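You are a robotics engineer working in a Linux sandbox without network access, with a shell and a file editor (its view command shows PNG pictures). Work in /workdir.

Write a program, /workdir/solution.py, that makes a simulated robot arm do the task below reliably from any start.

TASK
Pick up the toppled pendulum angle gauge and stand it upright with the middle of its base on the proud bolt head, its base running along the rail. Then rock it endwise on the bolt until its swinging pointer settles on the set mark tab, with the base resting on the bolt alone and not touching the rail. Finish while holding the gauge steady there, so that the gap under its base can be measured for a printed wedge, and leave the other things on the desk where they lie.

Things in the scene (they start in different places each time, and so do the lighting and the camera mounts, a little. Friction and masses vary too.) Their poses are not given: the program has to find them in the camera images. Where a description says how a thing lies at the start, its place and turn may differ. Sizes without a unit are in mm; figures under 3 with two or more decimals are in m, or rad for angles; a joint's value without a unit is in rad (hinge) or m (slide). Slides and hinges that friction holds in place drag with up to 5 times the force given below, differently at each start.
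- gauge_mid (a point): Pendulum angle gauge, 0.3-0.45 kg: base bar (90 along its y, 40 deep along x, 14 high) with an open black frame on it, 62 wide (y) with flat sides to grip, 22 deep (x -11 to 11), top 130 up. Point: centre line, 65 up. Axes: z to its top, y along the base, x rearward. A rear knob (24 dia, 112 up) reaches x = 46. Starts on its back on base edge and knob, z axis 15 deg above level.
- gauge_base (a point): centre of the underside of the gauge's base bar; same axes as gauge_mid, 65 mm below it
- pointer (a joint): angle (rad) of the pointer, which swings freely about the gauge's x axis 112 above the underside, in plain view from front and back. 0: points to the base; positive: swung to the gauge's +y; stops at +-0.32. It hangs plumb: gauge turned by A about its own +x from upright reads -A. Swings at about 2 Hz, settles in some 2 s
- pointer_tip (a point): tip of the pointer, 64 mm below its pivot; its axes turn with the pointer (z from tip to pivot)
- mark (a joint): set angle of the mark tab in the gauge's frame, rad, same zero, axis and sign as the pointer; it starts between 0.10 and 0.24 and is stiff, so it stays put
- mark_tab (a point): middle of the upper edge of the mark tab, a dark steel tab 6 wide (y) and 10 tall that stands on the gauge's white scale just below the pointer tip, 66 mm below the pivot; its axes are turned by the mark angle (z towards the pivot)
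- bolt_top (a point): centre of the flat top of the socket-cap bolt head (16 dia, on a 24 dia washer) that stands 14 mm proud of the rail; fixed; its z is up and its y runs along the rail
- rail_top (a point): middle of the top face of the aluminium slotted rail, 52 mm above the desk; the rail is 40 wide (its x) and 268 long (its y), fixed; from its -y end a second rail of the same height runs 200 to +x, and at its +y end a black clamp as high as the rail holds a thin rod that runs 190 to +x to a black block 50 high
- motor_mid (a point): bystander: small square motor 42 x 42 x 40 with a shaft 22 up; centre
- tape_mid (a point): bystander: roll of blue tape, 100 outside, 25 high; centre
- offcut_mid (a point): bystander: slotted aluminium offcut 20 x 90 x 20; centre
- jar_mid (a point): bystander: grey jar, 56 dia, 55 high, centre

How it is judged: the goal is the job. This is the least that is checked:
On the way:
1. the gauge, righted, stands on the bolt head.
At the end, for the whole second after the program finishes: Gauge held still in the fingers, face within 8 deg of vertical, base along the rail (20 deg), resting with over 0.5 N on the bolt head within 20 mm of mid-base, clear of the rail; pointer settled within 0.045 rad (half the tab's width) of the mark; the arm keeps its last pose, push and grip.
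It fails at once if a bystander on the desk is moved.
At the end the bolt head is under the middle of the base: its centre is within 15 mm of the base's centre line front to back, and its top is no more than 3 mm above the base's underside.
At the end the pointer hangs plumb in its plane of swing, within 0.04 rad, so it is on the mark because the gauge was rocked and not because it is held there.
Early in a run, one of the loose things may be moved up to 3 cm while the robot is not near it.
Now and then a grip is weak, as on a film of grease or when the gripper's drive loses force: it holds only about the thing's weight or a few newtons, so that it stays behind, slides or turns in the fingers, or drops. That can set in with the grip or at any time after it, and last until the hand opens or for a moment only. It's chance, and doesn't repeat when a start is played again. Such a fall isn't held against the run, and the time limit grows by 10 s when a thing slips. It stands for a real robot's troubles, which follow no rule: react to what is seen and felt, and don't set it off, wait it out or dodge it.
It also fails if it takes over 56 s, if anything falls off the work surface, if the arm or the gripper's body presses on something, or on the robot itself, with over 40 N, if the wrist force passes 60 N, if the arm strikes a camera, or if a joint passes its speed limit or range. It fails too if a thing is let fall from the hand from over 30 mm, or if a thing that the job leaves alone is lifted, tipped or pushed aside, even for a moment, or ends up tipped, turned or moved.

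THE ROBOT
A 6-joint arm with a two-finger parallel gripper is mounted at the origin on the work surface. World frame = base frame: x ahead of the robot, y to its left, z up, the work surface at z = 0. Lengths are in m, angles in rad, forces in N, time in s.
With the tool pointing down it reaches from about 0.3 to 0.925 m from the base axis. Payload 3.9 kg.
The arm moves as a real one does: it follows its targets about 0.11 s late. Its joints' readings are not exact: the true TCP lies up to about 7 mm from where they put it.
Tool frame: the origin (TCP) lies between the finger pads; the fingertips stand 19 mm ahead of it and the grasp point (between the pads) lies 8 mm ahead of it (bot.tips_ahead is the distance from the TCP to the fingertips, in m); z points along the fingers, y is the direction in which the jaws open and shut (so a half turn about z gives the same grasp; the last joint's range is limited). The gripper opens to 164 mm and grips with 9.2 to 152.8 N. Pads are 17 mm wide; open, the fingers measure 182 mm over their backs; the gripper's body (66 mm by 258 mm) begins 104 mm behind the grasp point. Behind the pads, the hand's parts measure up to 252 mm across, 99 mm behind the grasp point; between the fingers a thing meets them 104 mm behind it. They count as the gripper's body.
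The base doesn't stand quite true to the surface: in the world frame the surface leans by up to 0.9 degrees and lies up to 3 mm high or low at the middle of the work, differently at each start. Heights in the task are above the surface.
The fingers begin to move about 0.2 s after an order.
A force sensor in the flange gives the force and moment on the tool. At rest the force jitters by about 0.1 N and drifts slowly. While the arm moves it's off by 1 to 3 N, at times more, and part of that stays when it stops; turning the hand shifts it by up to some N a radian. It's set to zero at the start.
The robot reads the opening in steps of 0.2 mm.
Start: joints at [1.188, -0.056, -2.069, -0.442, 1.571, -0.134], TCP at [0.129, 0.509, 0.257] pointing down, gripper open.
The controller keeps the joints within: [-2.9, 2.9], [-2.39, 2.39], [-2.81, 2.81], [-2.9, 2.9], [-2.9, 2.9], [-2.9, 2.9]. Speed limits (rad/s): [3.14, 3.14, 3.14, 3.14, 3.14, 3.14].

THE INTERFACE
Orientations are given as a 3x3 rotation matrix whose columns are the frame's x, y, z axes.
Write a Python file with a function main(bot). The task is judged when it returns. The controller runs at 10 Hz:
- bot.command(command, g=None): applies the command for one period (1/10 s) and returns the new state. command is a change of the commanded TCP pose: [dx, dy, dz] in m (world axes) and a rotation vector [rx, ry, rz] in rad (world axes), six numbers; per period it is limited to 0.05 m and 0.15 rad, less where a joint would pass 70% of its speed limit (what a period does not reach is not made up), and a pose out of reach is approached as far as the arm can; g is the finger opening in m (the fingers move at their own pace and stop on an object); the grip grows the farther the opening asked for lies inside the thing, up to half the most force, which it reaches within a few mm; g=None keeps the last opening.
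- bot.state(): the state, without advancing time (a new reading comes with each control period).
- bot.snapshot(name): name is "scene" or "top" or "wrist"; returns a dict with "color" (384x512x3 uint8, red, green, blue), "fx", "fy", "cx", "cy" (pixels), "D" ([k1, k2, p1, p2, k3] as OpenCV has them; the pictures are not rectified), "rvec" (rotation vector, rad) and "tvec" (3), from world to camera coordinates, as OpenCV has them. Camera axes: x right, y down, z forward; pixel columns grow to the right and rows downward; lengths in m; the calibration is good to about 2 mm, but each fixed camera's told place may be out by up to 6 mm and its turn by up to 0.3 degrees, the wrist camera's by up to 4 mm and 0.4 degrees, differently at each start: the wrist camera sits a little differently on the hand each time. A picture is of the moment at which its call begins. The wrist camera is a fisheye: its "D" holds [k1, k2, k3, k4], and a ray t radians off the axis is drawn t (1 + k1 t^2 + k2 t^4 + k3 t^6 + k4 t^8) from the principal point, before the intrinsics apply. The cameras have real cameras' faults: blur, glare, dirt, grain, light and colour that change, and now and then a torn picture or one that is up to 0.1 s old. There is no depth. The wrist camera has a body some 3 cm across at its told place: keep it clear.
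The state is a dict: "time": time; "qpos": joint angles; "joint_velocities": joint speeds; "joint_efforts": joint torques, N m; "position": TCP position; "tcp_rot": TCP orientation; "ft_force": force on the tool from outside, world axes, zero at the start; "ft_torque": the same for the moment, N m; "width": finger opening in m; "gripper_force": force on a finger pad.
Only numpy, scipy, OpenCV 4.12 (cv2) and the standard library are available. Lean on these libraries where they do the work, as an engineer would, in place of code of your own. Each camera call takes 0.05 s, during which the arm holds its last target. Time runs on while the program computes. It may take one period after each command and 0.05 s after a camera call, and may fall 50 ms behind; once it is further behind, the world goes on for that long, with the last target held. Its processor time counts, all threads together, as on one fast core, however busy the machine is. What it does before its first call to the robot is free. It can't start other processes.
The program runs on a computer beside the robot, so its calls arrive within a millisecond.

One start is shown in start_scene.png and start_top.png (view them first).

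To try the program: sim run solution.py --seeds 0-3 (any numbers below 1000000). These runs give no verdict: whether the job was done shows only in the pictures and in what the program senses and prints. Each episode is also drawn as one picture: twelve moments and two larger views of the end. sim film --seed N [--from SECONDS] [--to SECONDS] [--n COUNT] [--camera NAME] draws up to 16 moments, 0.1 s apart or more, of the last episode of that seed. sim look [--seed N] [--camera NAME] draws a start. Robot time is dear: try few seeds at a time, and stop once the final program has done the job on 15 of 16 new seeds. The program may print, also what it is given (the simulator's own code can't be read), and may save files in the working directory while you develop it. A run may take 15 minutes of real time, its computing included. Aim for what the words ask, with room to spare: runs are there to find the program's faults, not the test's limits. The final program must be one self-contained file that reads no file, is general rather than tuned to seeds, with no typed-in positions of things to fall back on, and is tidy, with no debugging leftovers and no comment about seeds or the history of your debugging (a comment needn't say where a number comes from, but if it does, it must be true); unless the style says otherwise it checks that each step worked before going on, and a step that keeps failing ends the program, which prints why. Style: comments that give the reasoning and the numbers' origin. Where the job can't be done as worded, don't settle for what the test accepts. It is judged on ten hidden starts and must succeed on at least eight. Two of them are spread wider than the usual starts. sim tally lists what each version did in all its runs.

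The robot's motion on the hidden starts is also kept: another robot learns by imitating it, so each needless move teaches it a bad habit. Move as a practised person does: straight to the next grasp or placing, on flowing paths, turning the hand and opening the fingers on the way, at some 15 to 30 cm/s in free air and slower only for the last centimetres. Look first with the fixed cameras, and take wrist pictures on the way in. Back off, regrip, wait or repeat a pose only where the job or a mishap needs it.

View /workdir/start_scene.png

View /workdir/start_top.png

```bash
cd /workdir; ls -la; sim --help; sim run --help; sim film --help; sim look --help; nproc; python3 -V
```

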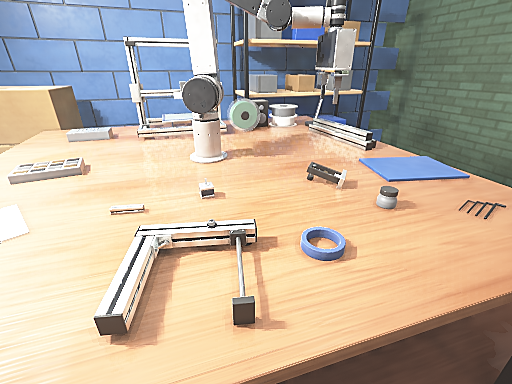

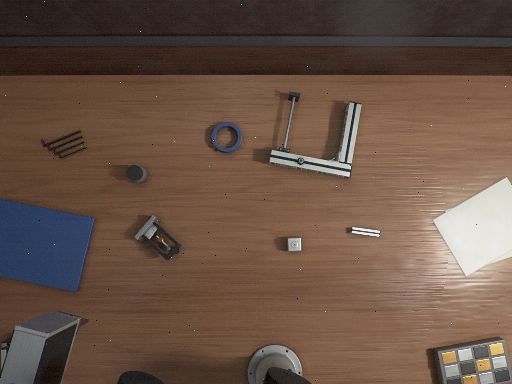

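```text
total 572
drwxr-xr-x  3 agent agent   4096 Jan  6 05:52 .
drwxr-xr-x 23 root  root    4096 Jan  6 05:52 ..
drwxr-xr-x  2 agent agent   4096 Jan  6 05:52 pics
-rw-r--r--  1 agent agent 276560 Jan  1  1970 start_scene.png
-rw-r--r--  1 agent agent 292098 Jan  1  1970 start_top.png
usage: sim [-h] {run,look,film,tally} ...

positional arguments:
  {run,look,film,tally}

options:
  -h, --help            show this help message and exit
usage: sim run [-h] [--seeds SEEDS] [--film] program

positional arguments:
  program

options:
  -h, --help     show this help message and exit
  --seeds SEEDS
  --film
usage: sim film [-h] [--seed SEED] [--from START] [--to STOP] [--n N]
                [--camera CAMERA]

options:
  -h, --help       show this help message and exit
  --seed SEED
  --from START
  --to STOP
  --n N
  --camera CAMERA
usage: sim look [-h] [--seed SEED] [--camera CAMERA]

options:
  -h, --help       show this help message and exit
  --seed SEED
  --camera CAMERA
4
Python 3.13.15
```

```bash
cd /workdir; ls pics; mkdir -p d; cat > grab.py <<'E'
import numpy as np, pickle, os, time
def main(bot):
    s=bot.state(); print(s); print([a for a in dir(bot) if not a.startswith('_')], bot.tips_ahead)
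    o={n:bot.snapshot(n) for n in ('scene','top','wrist')}
    for n in o: print(n,{k:v for k,v in o[n].items() if k!='color'})
    o['state']=s
    k=len([f for f in os.listdir('/workdir/d') if f.startswith('g')])
    pickle.dump(o,open('/workdir/d/g%d.pkl'%k,'wb'))
E
sim run grab.py --seeds 0; ls d pics; sim tally; sim look --seed 1 --camera top
```

```text
seed 0: ran (1.45 s)
  peaks (forces smoothed over 0.04 s; joint_speed as a share of its limit): {'wrist_N': 0.03, 'joint_speed': 0.0}
  printed:
    {'time': 0.0, 'qpos': array([ 1.18779633, -0.05623912, -2.06953491, -0.44137634,  1.57080327,
           -0.13421102]), 'joint_velocities': array([ 0.00074087, -0.00109005, -0.00178943, -0.00026548, -0.00129295,
           -0.00010605]), 'joint_efforts': array([-2.61881313e-02, -3.18175702e+01,  2.95485768e+01, -7.80886264e+00,
           -2.39925611e-02,  2.60331469e-03]), 'position': array([0.12914332, 0.50847243, 0.25702792]), 'tcp_rot': array([[ 2.46230167e-01,  9.69211289e-01, -4.26159549e-04],
           [ 9.69210745e-01, -2.46230486e-01, -1.03915158e-03],
           [-1.11209092e-03, -1.57167947e-04, -9.99999369e-01]]), 'ft_force': array([0., 0., 0.]), 'ft_torque': array([-5.71419150e-05, -8.04005000e-04,  4.86350986e-04]), 'gripper_force': 0.0, 'width': 0.164024}
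    ['IKError', 'command', 'snapshot', 'state', 'tips_ahead'] 0.019
    scene {'fx': 263.6088888888889, 'fy': 263.6088888888889, 'cx': 255.5, 'cy': 191.5, 'D': array([-0.0091,  0.0116,  0.    ,  0.    ,  0.    ]), 'rvec': array([ 1.74459501,  1.21771827, -0.72608468]), 'tvec': array([-0.24516417, -0.17761219,  1.21977447])}
    top {'fx': 368.848, 'fy': 368.73066666666665, 'cx': 257.58, 'cy': 191.2493333333333, 'D': array([ 7.630e-03, -4.988e-02, -9.000e-05, -4.700e-04,  3.309e-02]), 'rvec': array([ 2.16873268, -2.14597744,  0.1152057 ]), 'tvec': array([0.04536419, 0.58442482, 1.16384379])}
    wrist {'fx': 335.44000000000005, 'fy': 335.20000000000005, 'cx': 255.5, 'cy': 191.5, 'D': array([-0.012,  0.   ,  0.   ,  0.   ]), 'rvec': array([-2.92768319,  0.36430738,  0.03431175]), 'tvec': array([0.01770423, 0.49025237, 0.57546034])}
1 run
d:
g0.pkl

pics:
version 1, grab.py: 1 runs, on seeds 0; peak wrist force 0 N, highest fall 0 mm, largest shift of a thing to be left alone 0 mm
The program as it stands hasn't run.
picture: /workdir/pics/look_1.png
```

```bash
cd /workdir; cat > u.py <<'E'
import pickle, numpy as np, cv2
def load(p): return pickle.load(open(p,'rb'))
def save(n,im,s=1,box=None):
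    if box: im=im[box[1]:box[3],box[0]:box[2]]
    cv2.imwrite('/workdir/pics/'+n+'.png',cv2.resize(im[...,::-1] if im.ndim==3 else im,None,fx=s,fy=s,interpolation=cv2.INTER_CUBIC))
E
python3 -c "
from u import *
o=load('d/g0.pkl')
for n in ('scene','top','wrist'):
    save(n,o[n]['color'],2)
    R=cv2.Rodrigues(o[n]['rvec'])[0]; c=-R.T@o[n]['tvec']; print(n,c,R.T)
s=o['state']; print(s['tcp_rot'].T@(c-s['position']), s['tcp_rot'].T@R.T)
"; sim look --seed 0 --camera foo
```

View /workdir/pics/wrist.png

View /workdir/pics/top.png

View /workdir/pics/scene.png

View /workdir/pics/look_1.png

```text
scene [ 1.17553869 -0.1877397   0.40294405] [[ 0.35302015  0.43209245 -0.82986317]
 [ 0.93550473 -0.14935339  0.32019441]
 [ 0.01441071 -0.88937601 -0.45694929]]
top [0.44547447 0.03980727 1.22397325] [[ 0.01104391 -0.9932387   0.11556351]
 [-0.99990235 -0.00997984  0.00978221]
 [-0.00856276 -0.11566026 -0.99325192]]
wrist [0.12744973 0.57768824 0.47100775] [[ 9.69517613e-01 -2.40602516e-01 -4.63252368e-02]
 [-2.45020923e-01 -9.51575705e-01 -1.85656737e-01]
 [ 5.87508028e-04  1.91348129e-01 -9.81522057e-01]]
[ 0.06642973 -0.01871813 -0.2140509 ] [[ 1.24691874e-03 -9.81733792e-01 -1.90255633e-01]
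 [ 9.99998944e-01  1.08219997e-03  9.69669797e-04]
 [-7.46062966e-04 -1.90256641e-01  9.81734105e-01]]
refused: cameras: scene, top, wrist
```

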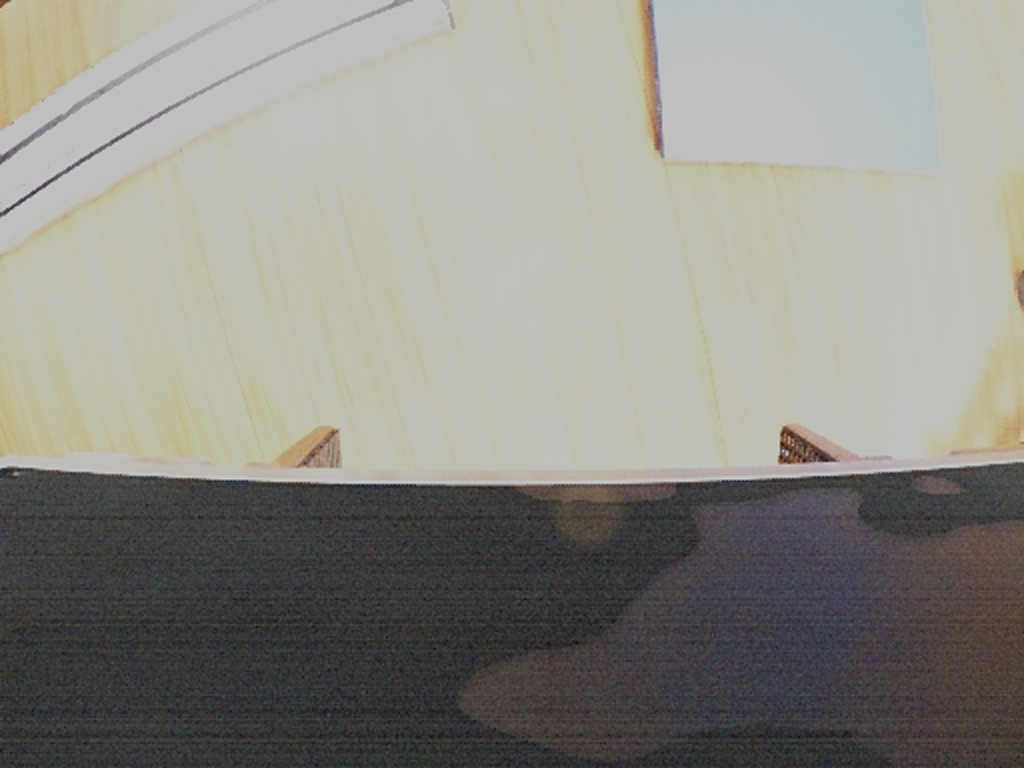

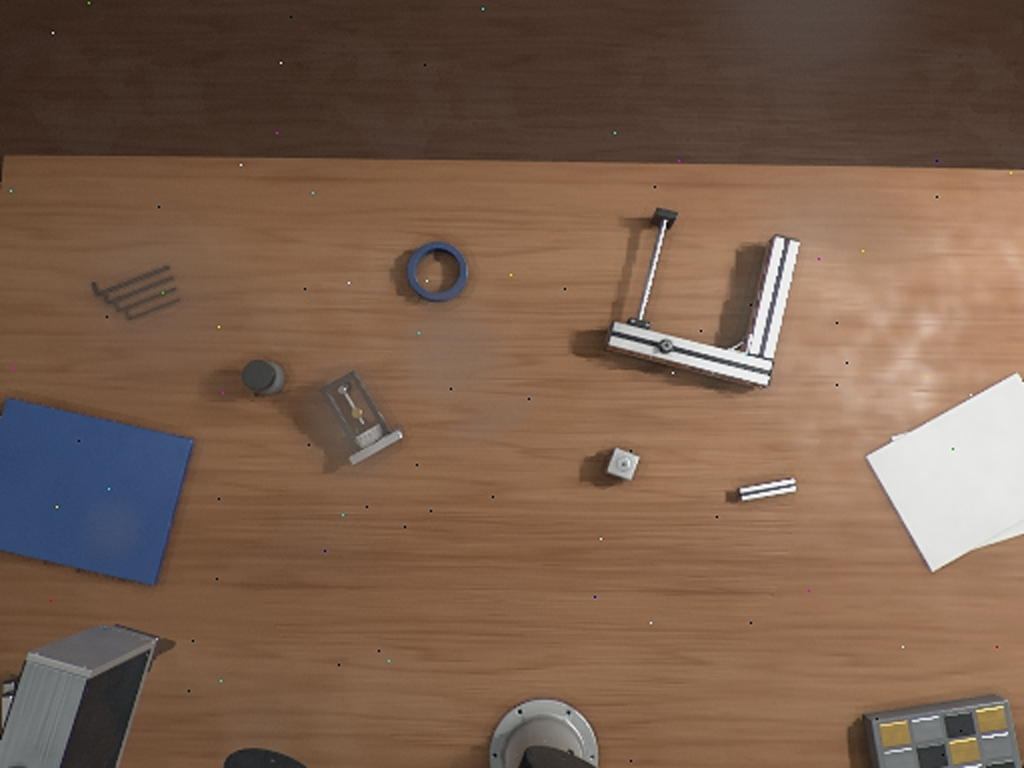

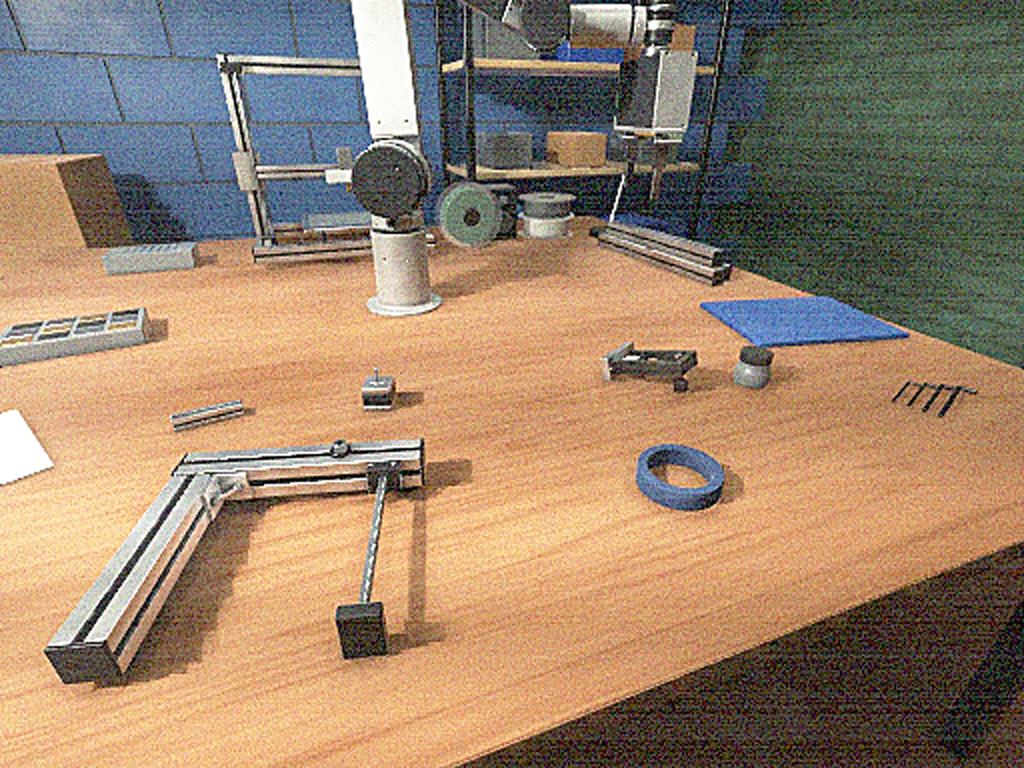

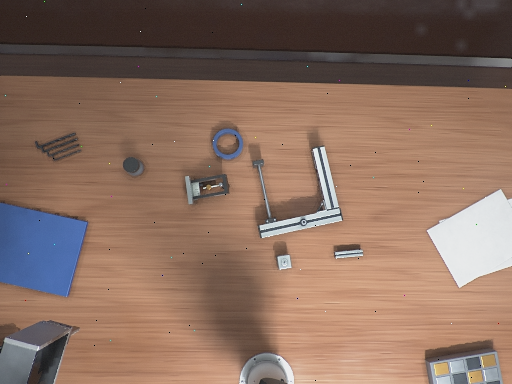

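```bash
cd /workdir; for i in $(seq 2 25); do sim look --seed $i --camera top >/dev/null; done; python3 -c "
import cv2,numpy as np
ims=[cv2.imread('pics/look_%d.png'%i)[60:330,80:440] for i in range(2,26)]
cv2.imwrite('pics/m.png',np.vstack([np.hstack(ims[r*4:r*4+4]) for r in range(6)]))"
```

View /workdir/pics/m.png

```text
[ WARN:0@0.015] global loadsave.cpp:275 findDecoder imread_('pics/look_2.png'): can't open/read file: check file path/integrity
Traceback (most recent call last):
  File "<string>", line 3, in <module>
    ims=[cv2.imread('pics/look_%d.png'%i)[60:330,80:440] for i in range(2,26)]
         ~~~~~~~~~~~~~~~~~~~~~~~~~~~~~~~~^^^^^^^^^^^^^^^
TypeError: 'NoneType' object is not subscriptable
```

```text
The path /workdir/pics/m.png does not exist. Please provide a valid path.
```

```bash
cd /workdir; ls pics; sim look --seed 2 --camera top; ls pics
```

```text
look_1.png
look_10.png
look_11.png
look_12.png
look_13.png
look_14.png
look_15.png
look_16.png
look_17.png
look_18.png
look_19.png
look_20.png
look_21.png
look_22.png
look_23.png
look_24.png
look_25.png
look_26.png
look_3.png
look_4.png
look_5.png
look_6.png
look_7.png
look_8.png
look_9.png
scene.png
top.png
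wrist.png
picture: /workdir/pics/look_27.png
look_1.png
look_10.png
look_11.png
look_12.png
look_13.png
look_14.png
look_15.png
look_16.png
look_17.png
look_18.png
look_19.png
look_20.png
look_21.png
look_22.png
look_23.png
look_24.png
look_25.png
look_26.png
look_27.png
look_3.png
look_4.png
look_5.png
look_6.png
look_7.png
look_8.png
look_9.png
scene.png
top.png
wrist.png
```

```bash
cd /workdir; python3 -c "
import cv2,numpy as np
ims=[cv2.imread('pics/look_%d.png'%i)[60:330,80:440] for i in range(3,27)]
cv2.imwrite('pics/m.png',np.vstack([np.hstack(ims[r*4:r*4+4]) for r in range(6)]))"
```

View /workdir/pics/m.png

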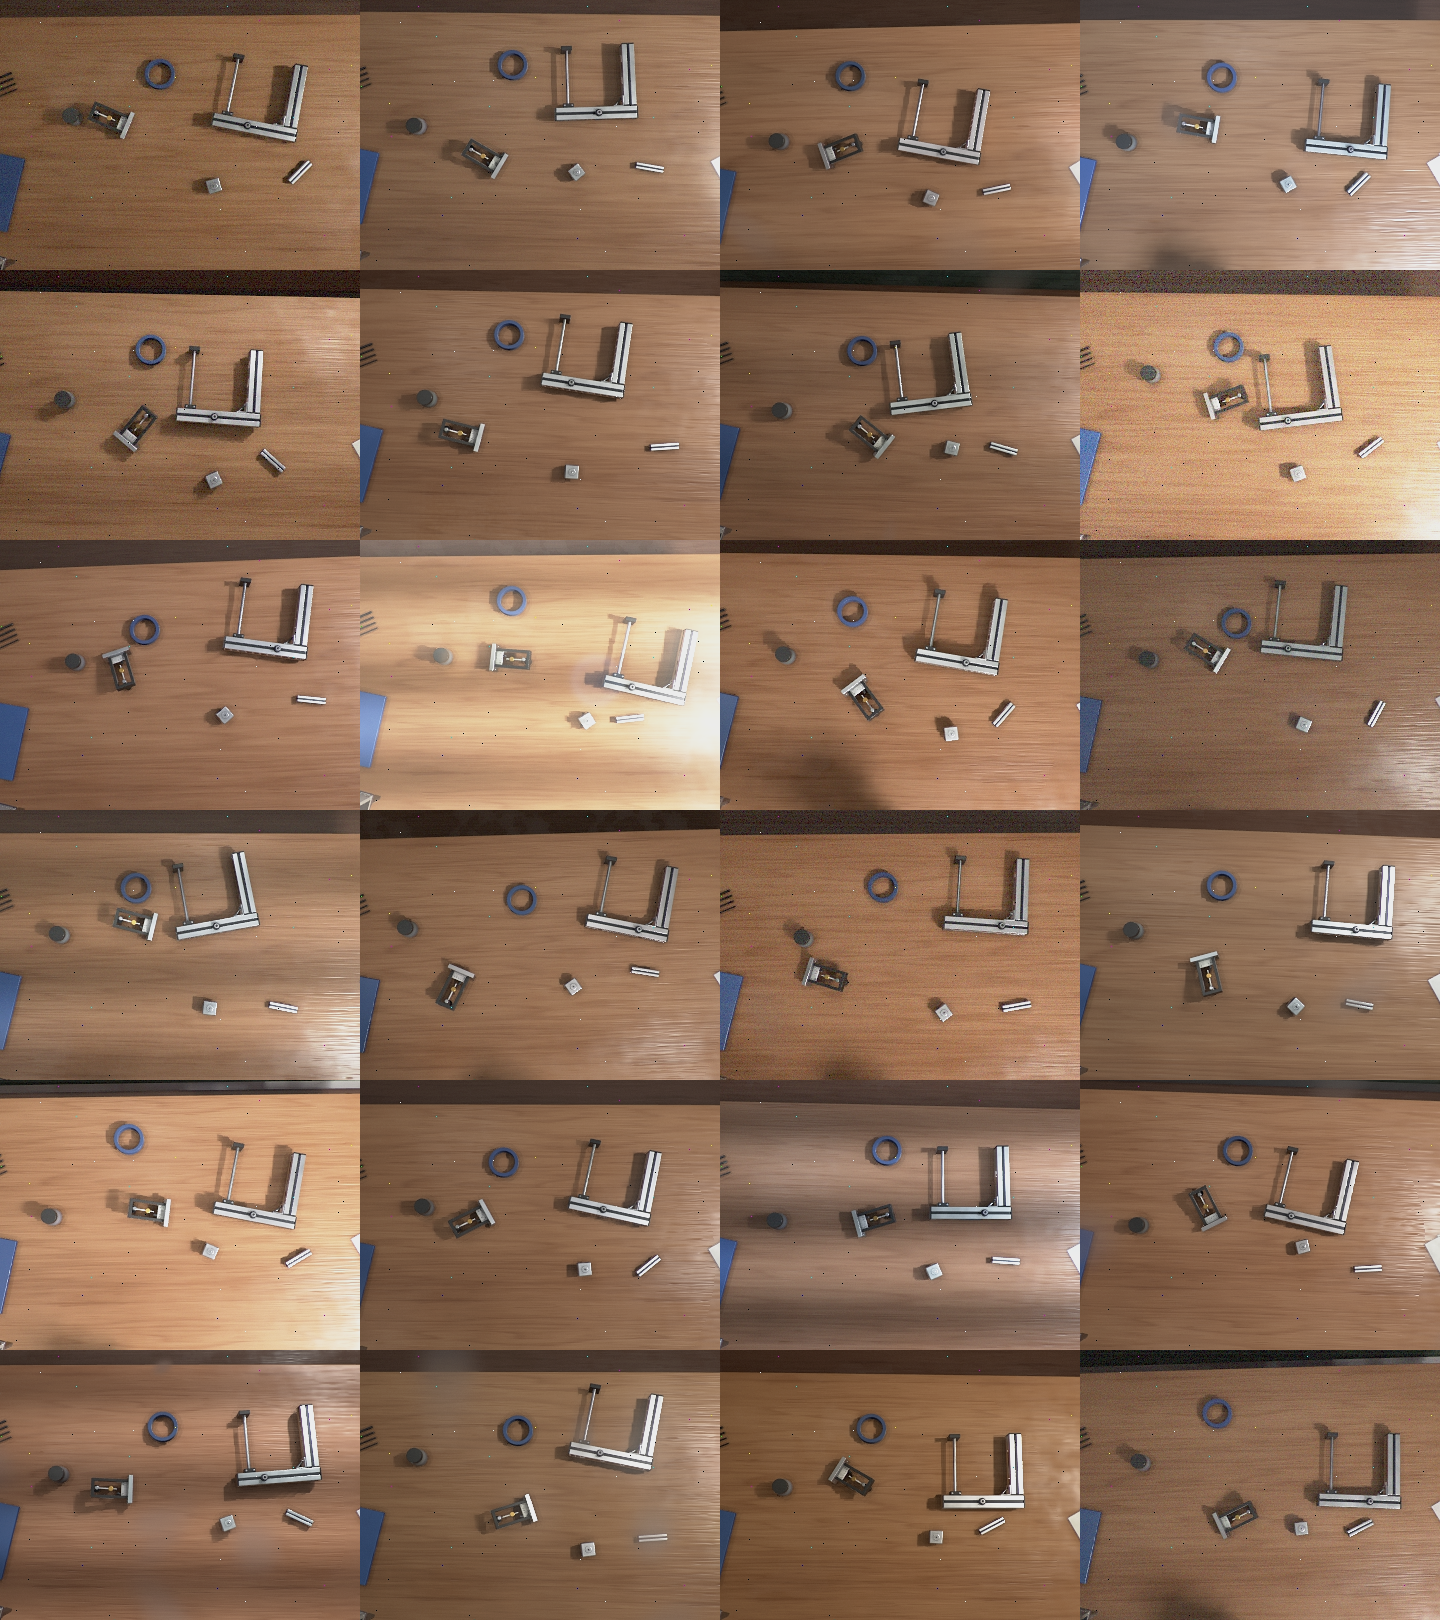

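```bash
cd /workdir; cat >> u.py <<'E'
def back(c,uv,z):
    n=cv2.undistortPoints(np.array([[uv]],float),np.array([[c['fx'],0,c['cx']],[0,c['fy'],c['cy']],[0,0,1]]),c['D'])[0,0]
    R=cv2.Rodrigues(c['rvec'])[0]; o=-R.T@c['tvec']; d=R.T@np.r_[n,1]; return o+d*(z-o[2])/d[2]
E
python3 -c "
from u import *
c=load('d/g0.pkl')['top']
print(back(c,(188,223.5),.04),back(c,(169.5,190.5),.06),back(c,(333,172.5),.066))
"
```

```text
[0.47695985 0.27315877 0.04      ] [0.58048037 0.33160658 0.06      ] [ 0.64252715 -0.18751306  0.066     ]
```

```bash
cd /workdir; cat > ex1.py <<'E'
import numpy as np, pickle
from scipy.spatial.transform import Rotation as Ro
log=[];pics=[]
def main(bot):
    s=bot.state(); P=[s['position'].copy(),s['tcp_rot'].copy()]
    def go(p,R,T,g=None,hold=3):
        p0,R0=P; rv=Ro.from_matrix(R@R0.T).as_rotvec(); n=int(T*10); a0=0
        for i in range(1,n+1):
            t=i/n; a=t*t*(3-2*t)
            s=bot.command(np.r_[(p-p0)*(a-a0),rv*(a-a0)],g); a0=a; log.append(s)
        for i in range(hold): log.append(bot.command(np.zeros(6),g))
        P[:]=[p,R]
    def snap(*ns):
        pics.append(dict(state=bot.state(),**{n:bot.snapshot(n) for n in ns}))
    def tool(h,tilt):
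        # camera side towards heading h; fingers lean away from h by tilt
        h=np.array([np.cos(h),np.sin(h),0]); z=-np.sin(tilt)*h+[0,0,-np.cos(tilt)]; x=np.cos(tilt)*h+[0,0,-np.sin(tilt)]
        return np.c_[x,np.cross(z,x),z]
    b=np.array([.477,.273,0]); hd=np.arctan2(.0585,.1035); h=np.array([np.cos(hd),np.sin(hd),0])
    g=b+h*.045+[0,0,.031]
    try:
        go(g+[0,0,.15]-.03*h,tool(hd,0),2.5,.11); snap('wrist','top','scene')
        go(g+[0,0,.06]-.03*h,tool(hd,0),1); snap('wrist')
        R=tool(hd,.52)
        go(g-.12*R[:,2],R,1.5); snap('wrist')
        go(g-.06*R[:,2],R,1); snap('wrist')
        go(g-.008*R[:,2],R,1); snap('wrist','scene')
        go(P[0],R,.1,.05,hold=12); snap('wrist','scene')
        go(P[0]+[0,0,.12],R,1.2); snap('wrist')
        R=tool(-.2,-np.pi/4)
        bolt=np.array([.6425,-.1875,.066])
        go(bolt+[-.05,.2,.13],R,2.5); snap('wrist','scene','top')
        go(bolt+[-.04,.08,.09],R,1); snap('wrist','scene')
        go(bolt+[0,0,.08],R,1,hold=15); snap('wrist','scene','top')
        go(P[0],Ro.from_rotvec(-.2*np.array([np.cos(.2),-np.sin(.2),0])).as_matrix()@R,1,hold=0)
        for i in range(12):
            log.append(bot.command(np.zeros(6))); snap('wrist')
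    finally:
        pickle.dump((log,pics),open('/workdir/d/ex1.pkl','wb'))
E
sim run ex1.py --seeds 0
```

```text
seed 0: ran (22.95 s)
  peaks (forces smoothed over 0.04 s; joint_speed as a share of its limit): {'wrist_N': 5.42, 'joint_speed': 0.54}
seed 0 drawn, picture: /workdir/pics/film_2_0.png
1 run
```

View /workdir/pics/film_2_0.png

```bash
cd /workdir; python3 -c "
from u import *
log,p=load('d/ex1.pkl')
ims=[q['wrist']['color'] for q in p[:11]]+[p[-1]['wrist']['color']]
ims=[i[:260] for i in ims]
save('m',np.vstack([np.hstack(ims[r*3:r*3+3]) for r in range(4)]))
np.set_printoptions(precision=3,suppress=True,linewidth=200)
for s in log[::4]: print(round(s['time'],2),s['qpos'],s['ft_force'],s['ft_torque'],round(s['width'],4),round(s['gripper_force'],1))
"
```

View /workdir/pics/m.png

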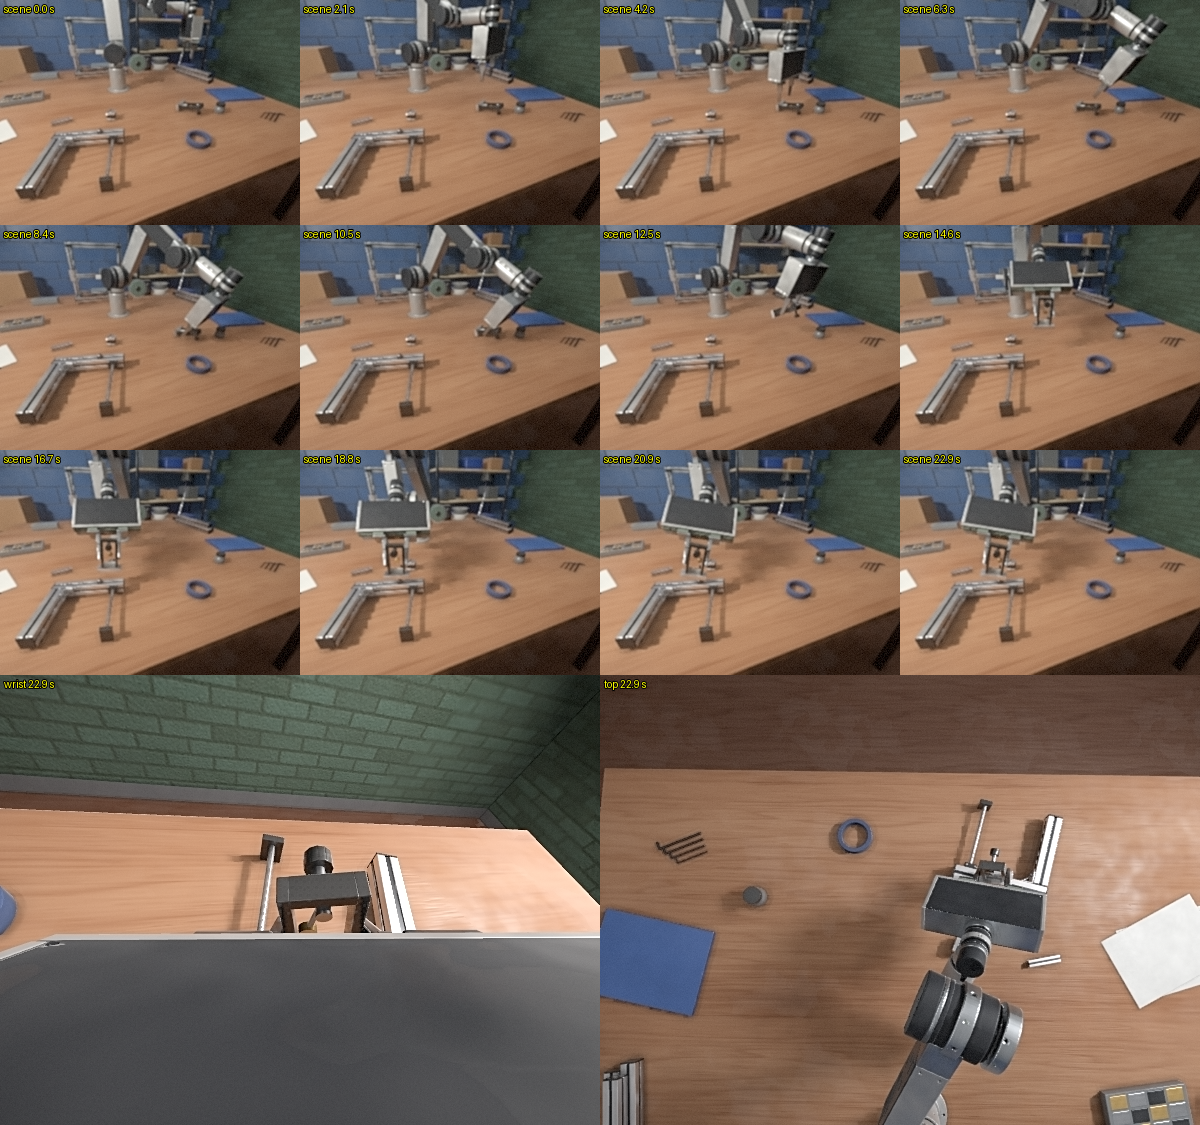

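```text
0.1 [ 1.187 -0.056 -2.07  -0.441  1.571 -0.134] [-0.517 -0.007  0.025] [ 0.012  0.047 -0.001] 0.164 0.0
0.5 [ 1.13  -0.071 -2.099 -0.457  1.571 -0.135] [-0.594  0.452  0.387] [0.027 0.054 0.002] 0.1258 0.0
0.9 [ 0.983 -0.089 -2.157 -0.498  1.571 -0.141] [-0.115 -0.216 -0.2  ] [ 0.024  0.008 -0.002] 0.1101 0.0
1.3 [ 0.788 -0.07  -2.195 -0.557  1.571 -0.152] [ 0.299 -0.522 -0.2  ] [ 0.001 -0.022 -0.012] 0.1101 0.0
1.7 [ 0.6    0.001 -2.19  -0.62   1.571 -0.153] [ 2.318 -1.174 -0.19 ] [-0.051 -0.087 -0.006] 0.1101 0.0
2.1 [ 0.462  0.089 -2.147 -0.665  1.571 -0.136] [ 2.904 -1.933  0.265] [-0.087 -0.139 -0.015] 0.1101 0.0
2.5 [ 0.399  0.143 -2.11  -0.683  1.571 -0.12 ] [ 3.528 -2.592 -0.45 ] [-0.113 -0.165 -0.022] 0.1101 0.0
3.05 [ 0.396  0.147 -2.107 -0.686  1.571 -0.119] [ 3.299 -2.346  0.022] [-0.081 -0.086 -0.025] 0.1101 0.0
3.45 [ 0.396  0.208 -2.152 -0.79   1.571 -0.119] [ 3.056 -2.143  1.258] [-0.056 -0.094 -0.017] 0.1101 0.0
3.85 [ 0.395  0.313 -2.205 -0.949  1.571 -0.119] [ 3.486 -2.479 -0.168] [-0.081 -0.094 -0.024] 0.1101 0.0
4.25 [ 0.395  0.336 -2.214 -0.981  1.571 -0.119] [ 3.421 -1.819  0.339] [-0.048 -0.112 -0.033] 0.1101 0.0
4.7 [ 0.399  0.342 -2.125 -0.841  1.565 -0.113] [ 2.391 -2.994 -0.333] [-0.025 -0.194 -0.022] 0.1101 0.0
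5.1 [ 0.413  0.418 -1.817 -0.43   1.548 -0.097] [ 1.948 -2.419 -2.206] [ 0.2   -0.584  0.001] 0.1101 0.0
5.5 [ 0.424  0.572 -1.433 -0.007  1.534 -0.081] [ 2.291 -2.959 -2.612] [ 0.421 -1.033  0.034] 0.1101 0.0
5.9 [ 0.429  0.667 -1.225  0.195  1.529 -0.073] [ 2.716 -2.94  -2.756] [ 0.517 -1.211  0.043] 0.1101 0.0
6.35 [ 0.43   0.668 -1.227  0.193  1.529 -0.073] [ 3.015 -2.454 -1.7  ] [ 0.525 -1.197  0.037] 0.1101 0.0
6.75 [ 0.43   0.657 -1.321  0.111  1.528 -0.074] [ 2.657 -2.604 -2.064] [ 0.536 -1.16   0.027] 0.1101 0.0
7.15 [ 0.427  0.652 -1.405  0.032  1.527 -0.076] [ 2.398 -2.509 -2.498] [ 0.519 -1.167  0.035] 0.1101 0.0
7.6 [ 0.427  0.651 -1.411  0.025  1.527 -0.076] [ 3.16  -2.411 -2.289] [ 0.518 -1.197  0.033] 0.1101 0.0
8.0 [ 0.426  0.651 -1.464 -0.027  1.527 -0.077] [ 2.347 -2.595 -2.1  ] [ 0.54  -1.165  0.035] 0.1101 0.0
8.4 [ 0.424  0.655 -1.537 -0.104  1.526 -0.078] [ 2.276 -2.807 -2.403] [ 0.529 -1.165  0.033] 0.1101 0.0
8.8 [ 0.424  0.656 -1.551 -0.12   1.526 -0.079] [ 2.757 -2.652 -2.383] [ 0.531 -1.182  0.041] 0.1101 0.0
9.3 [ 0.424  0.656 -1.551 -0.12   1.525 -0.079] [ 3.256 -2.22  -2.24 ] [ 0.587 -1.209  0.021] 0.0867 0.0
9.7 [ 0.424  0.656 -1.551 -0.12   1.525 -0.079] [ 2.214 -2.28   0.233] [ 0.344 -0.784 -0.124] 0.0622 74.5
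10.1 [ 0.424  0.656 -1.551 -0.12   1.525 -0.079] [ 2.149 -2.364  0.245] [ 0.35  -0.784 -0.124] 0.0622 74.5
10.6 [ 0.424  0.645 -1.545 -0.098  1.525 -0.079] [ 2.912 -3.065 -7.733] [ 0.859 -1.756  0.03 ] 0.0622 74.7
11.0 [ 0.424  0.579 -1.489  0.019  1.526 -0.079] [ 2.796 -2.741 -7.535] [ 0.84  -1.703  0.028] 0.0622 74.7
11.4 [ 0.424  0.528 -1.419  0.14   1.526 -0.079] [ 2.637 -2.951 -6.139] [ 0.793 -1.643  0.025] 0.0622 74.7
11.8 [ 0.424  0.521 -1.404  0.163  1.526 -0.079] [ 2.878 -2.471 -6.742] [ 0.825 -1.686  0.029] 0.0622 74.7
12.25 [ 0.408  0.474 -1.485  0.075  1.519 -0.064] [ 2.628 -0.882 -6.532] [ 0.849 -1.521 -0.026] 0.0622 74.7
12.65 [ 0.347  0.328 -1.753 -0.241  1.489 -0.019] [ 3.696 -2.07  -5.089] [ 0.582 -0.975 -0.007] 0.0622 74.6
13.05 [ 0.254  0.198 -2.087 -0.728  1.454  0.027] [ 4.204 -3.65  -3.467] [ 0.327 -0.071 -0.031] 0.0622 74.6
13.45 [ 0.142  0.223 -2.377 -1.355  1.435  0.058] [ 3.8   -3.327 -0.882] [ 0.206  0.949 -0.077] 0.0622 74.6
13.85 [ 0.036  0.455 -2.53  -2.009  1.442  0.083] [ 2.871 -4.901 -0.229] [ 0.264  1.732 -0.13 ] 0.0622 74.6
14.25 [-0.033  0.67  -2.554 -2.409  1.456  0.106] [ 3.18  -5.7   -0.184] [ 0.335  2.145 -0.184] 0.0622 74.6
14.65 [-0.043  0.706 -2.552 -2.468  1.46   0.111] [ 2.875 -5.523 -0.118] [ 0.403  2.211 -0.141] 0.0622 74.6
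15.2 [-0.112  0.747 -2.547 -2.508  1.509  0.062] [ 3.103 -4.871  0.417] [ 0.474  2.179 -0.057] 0.0622 74.6
15.6 [-0.277  0.833 -2.514 -2.561  1.623 -0.053] [ 3.488 -6.457  0.108] [ 0.355  2.233 -0.186] 0.0622 74.6
16.0 [-0.336  0.86  -2.494 -2.566  1.667 -0.096] [ 2.933 -4.784  0.193] [ 0.426  2.199 -0.115] 0.0622 74.6
16.5 [-0.353  0.86  -2.477 -2.547  1.679 -0.109] [ 2.659 -4.23  -0.068] [ 0.485  2.259 -0.06 ] 0.0622 74.6
16.9 [-0.428  0.858 -2.392 -2.453  1.731 -0.162] [ 3.864 -5.436 -0.11 ] [ 0.403  2.221 -0.163] 0.0622 74.6
17.3 [-0.47   0.861 -2.334 -2.392  1.76  -0.193] [ 2.884 -6.049 -0.217] [ 0.348  2.197 -0.183] 0.0622 74.6
17.7 [-0.47   0.861 -2.333 -2.391  1.761 -0.193] [ 2.808 -5.674 -0.277] [ 0.416  2.23  -0.158] 0.0622 74.6
18.1 [-0.47   0.861 -2.333 -2.391  1.761 -0.193] [ 2.818 -5.773 -0.309] [ 0.413  2.236 -0.146] 0.0622 74.6
18.5 [-0.47   0.861 -2.333 -2.391  1.761 -0.193] [ 2.647 -5.872 -0.165] [ 0.407  2.232 -0.156] 0.0622 74.6
19.05 [-0.468  0.862 -2.332 -2.392  1.753 -0.196] [ 3.144 -6.079 -0.311] [ 0.399  2.243 -0.177] 0.0622 74.6
19.45 [-0.427  0.875 -2.327 -2.418  1.661 -0.232] [ 2.796 -4.777  0.109] [ 0.66   2.16  -0.118] 0.0622 74.6
19.85 [-0.388  0.892 -2.318 -2.444  1.57  -0.269] [ 2.862 -4.701 -0.325] [ 0.881  2.124 -0.095] 0.0622 74.6
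20.4 [-0.385  0.893 -2.317 -2.446  1.563 -0.272] [ 2.946 -4.582 -0.046] [ 0.895  2.116 -0.097] 0.0622 74.6
21.0 [-0.385  0.893 -2.317 -2.446  1.563 -0.272] [ 3.015 -4.563  0.071] [ 0.899  2.099 -0.107] 0.0622 74.6
21.6 [-0.385  0.893 -2.317 -2.446  1.563 -0.272] [ 3.337 -4.615  0.126] [ 0.893  2.108 -0.102] 0.0622 74.6
```

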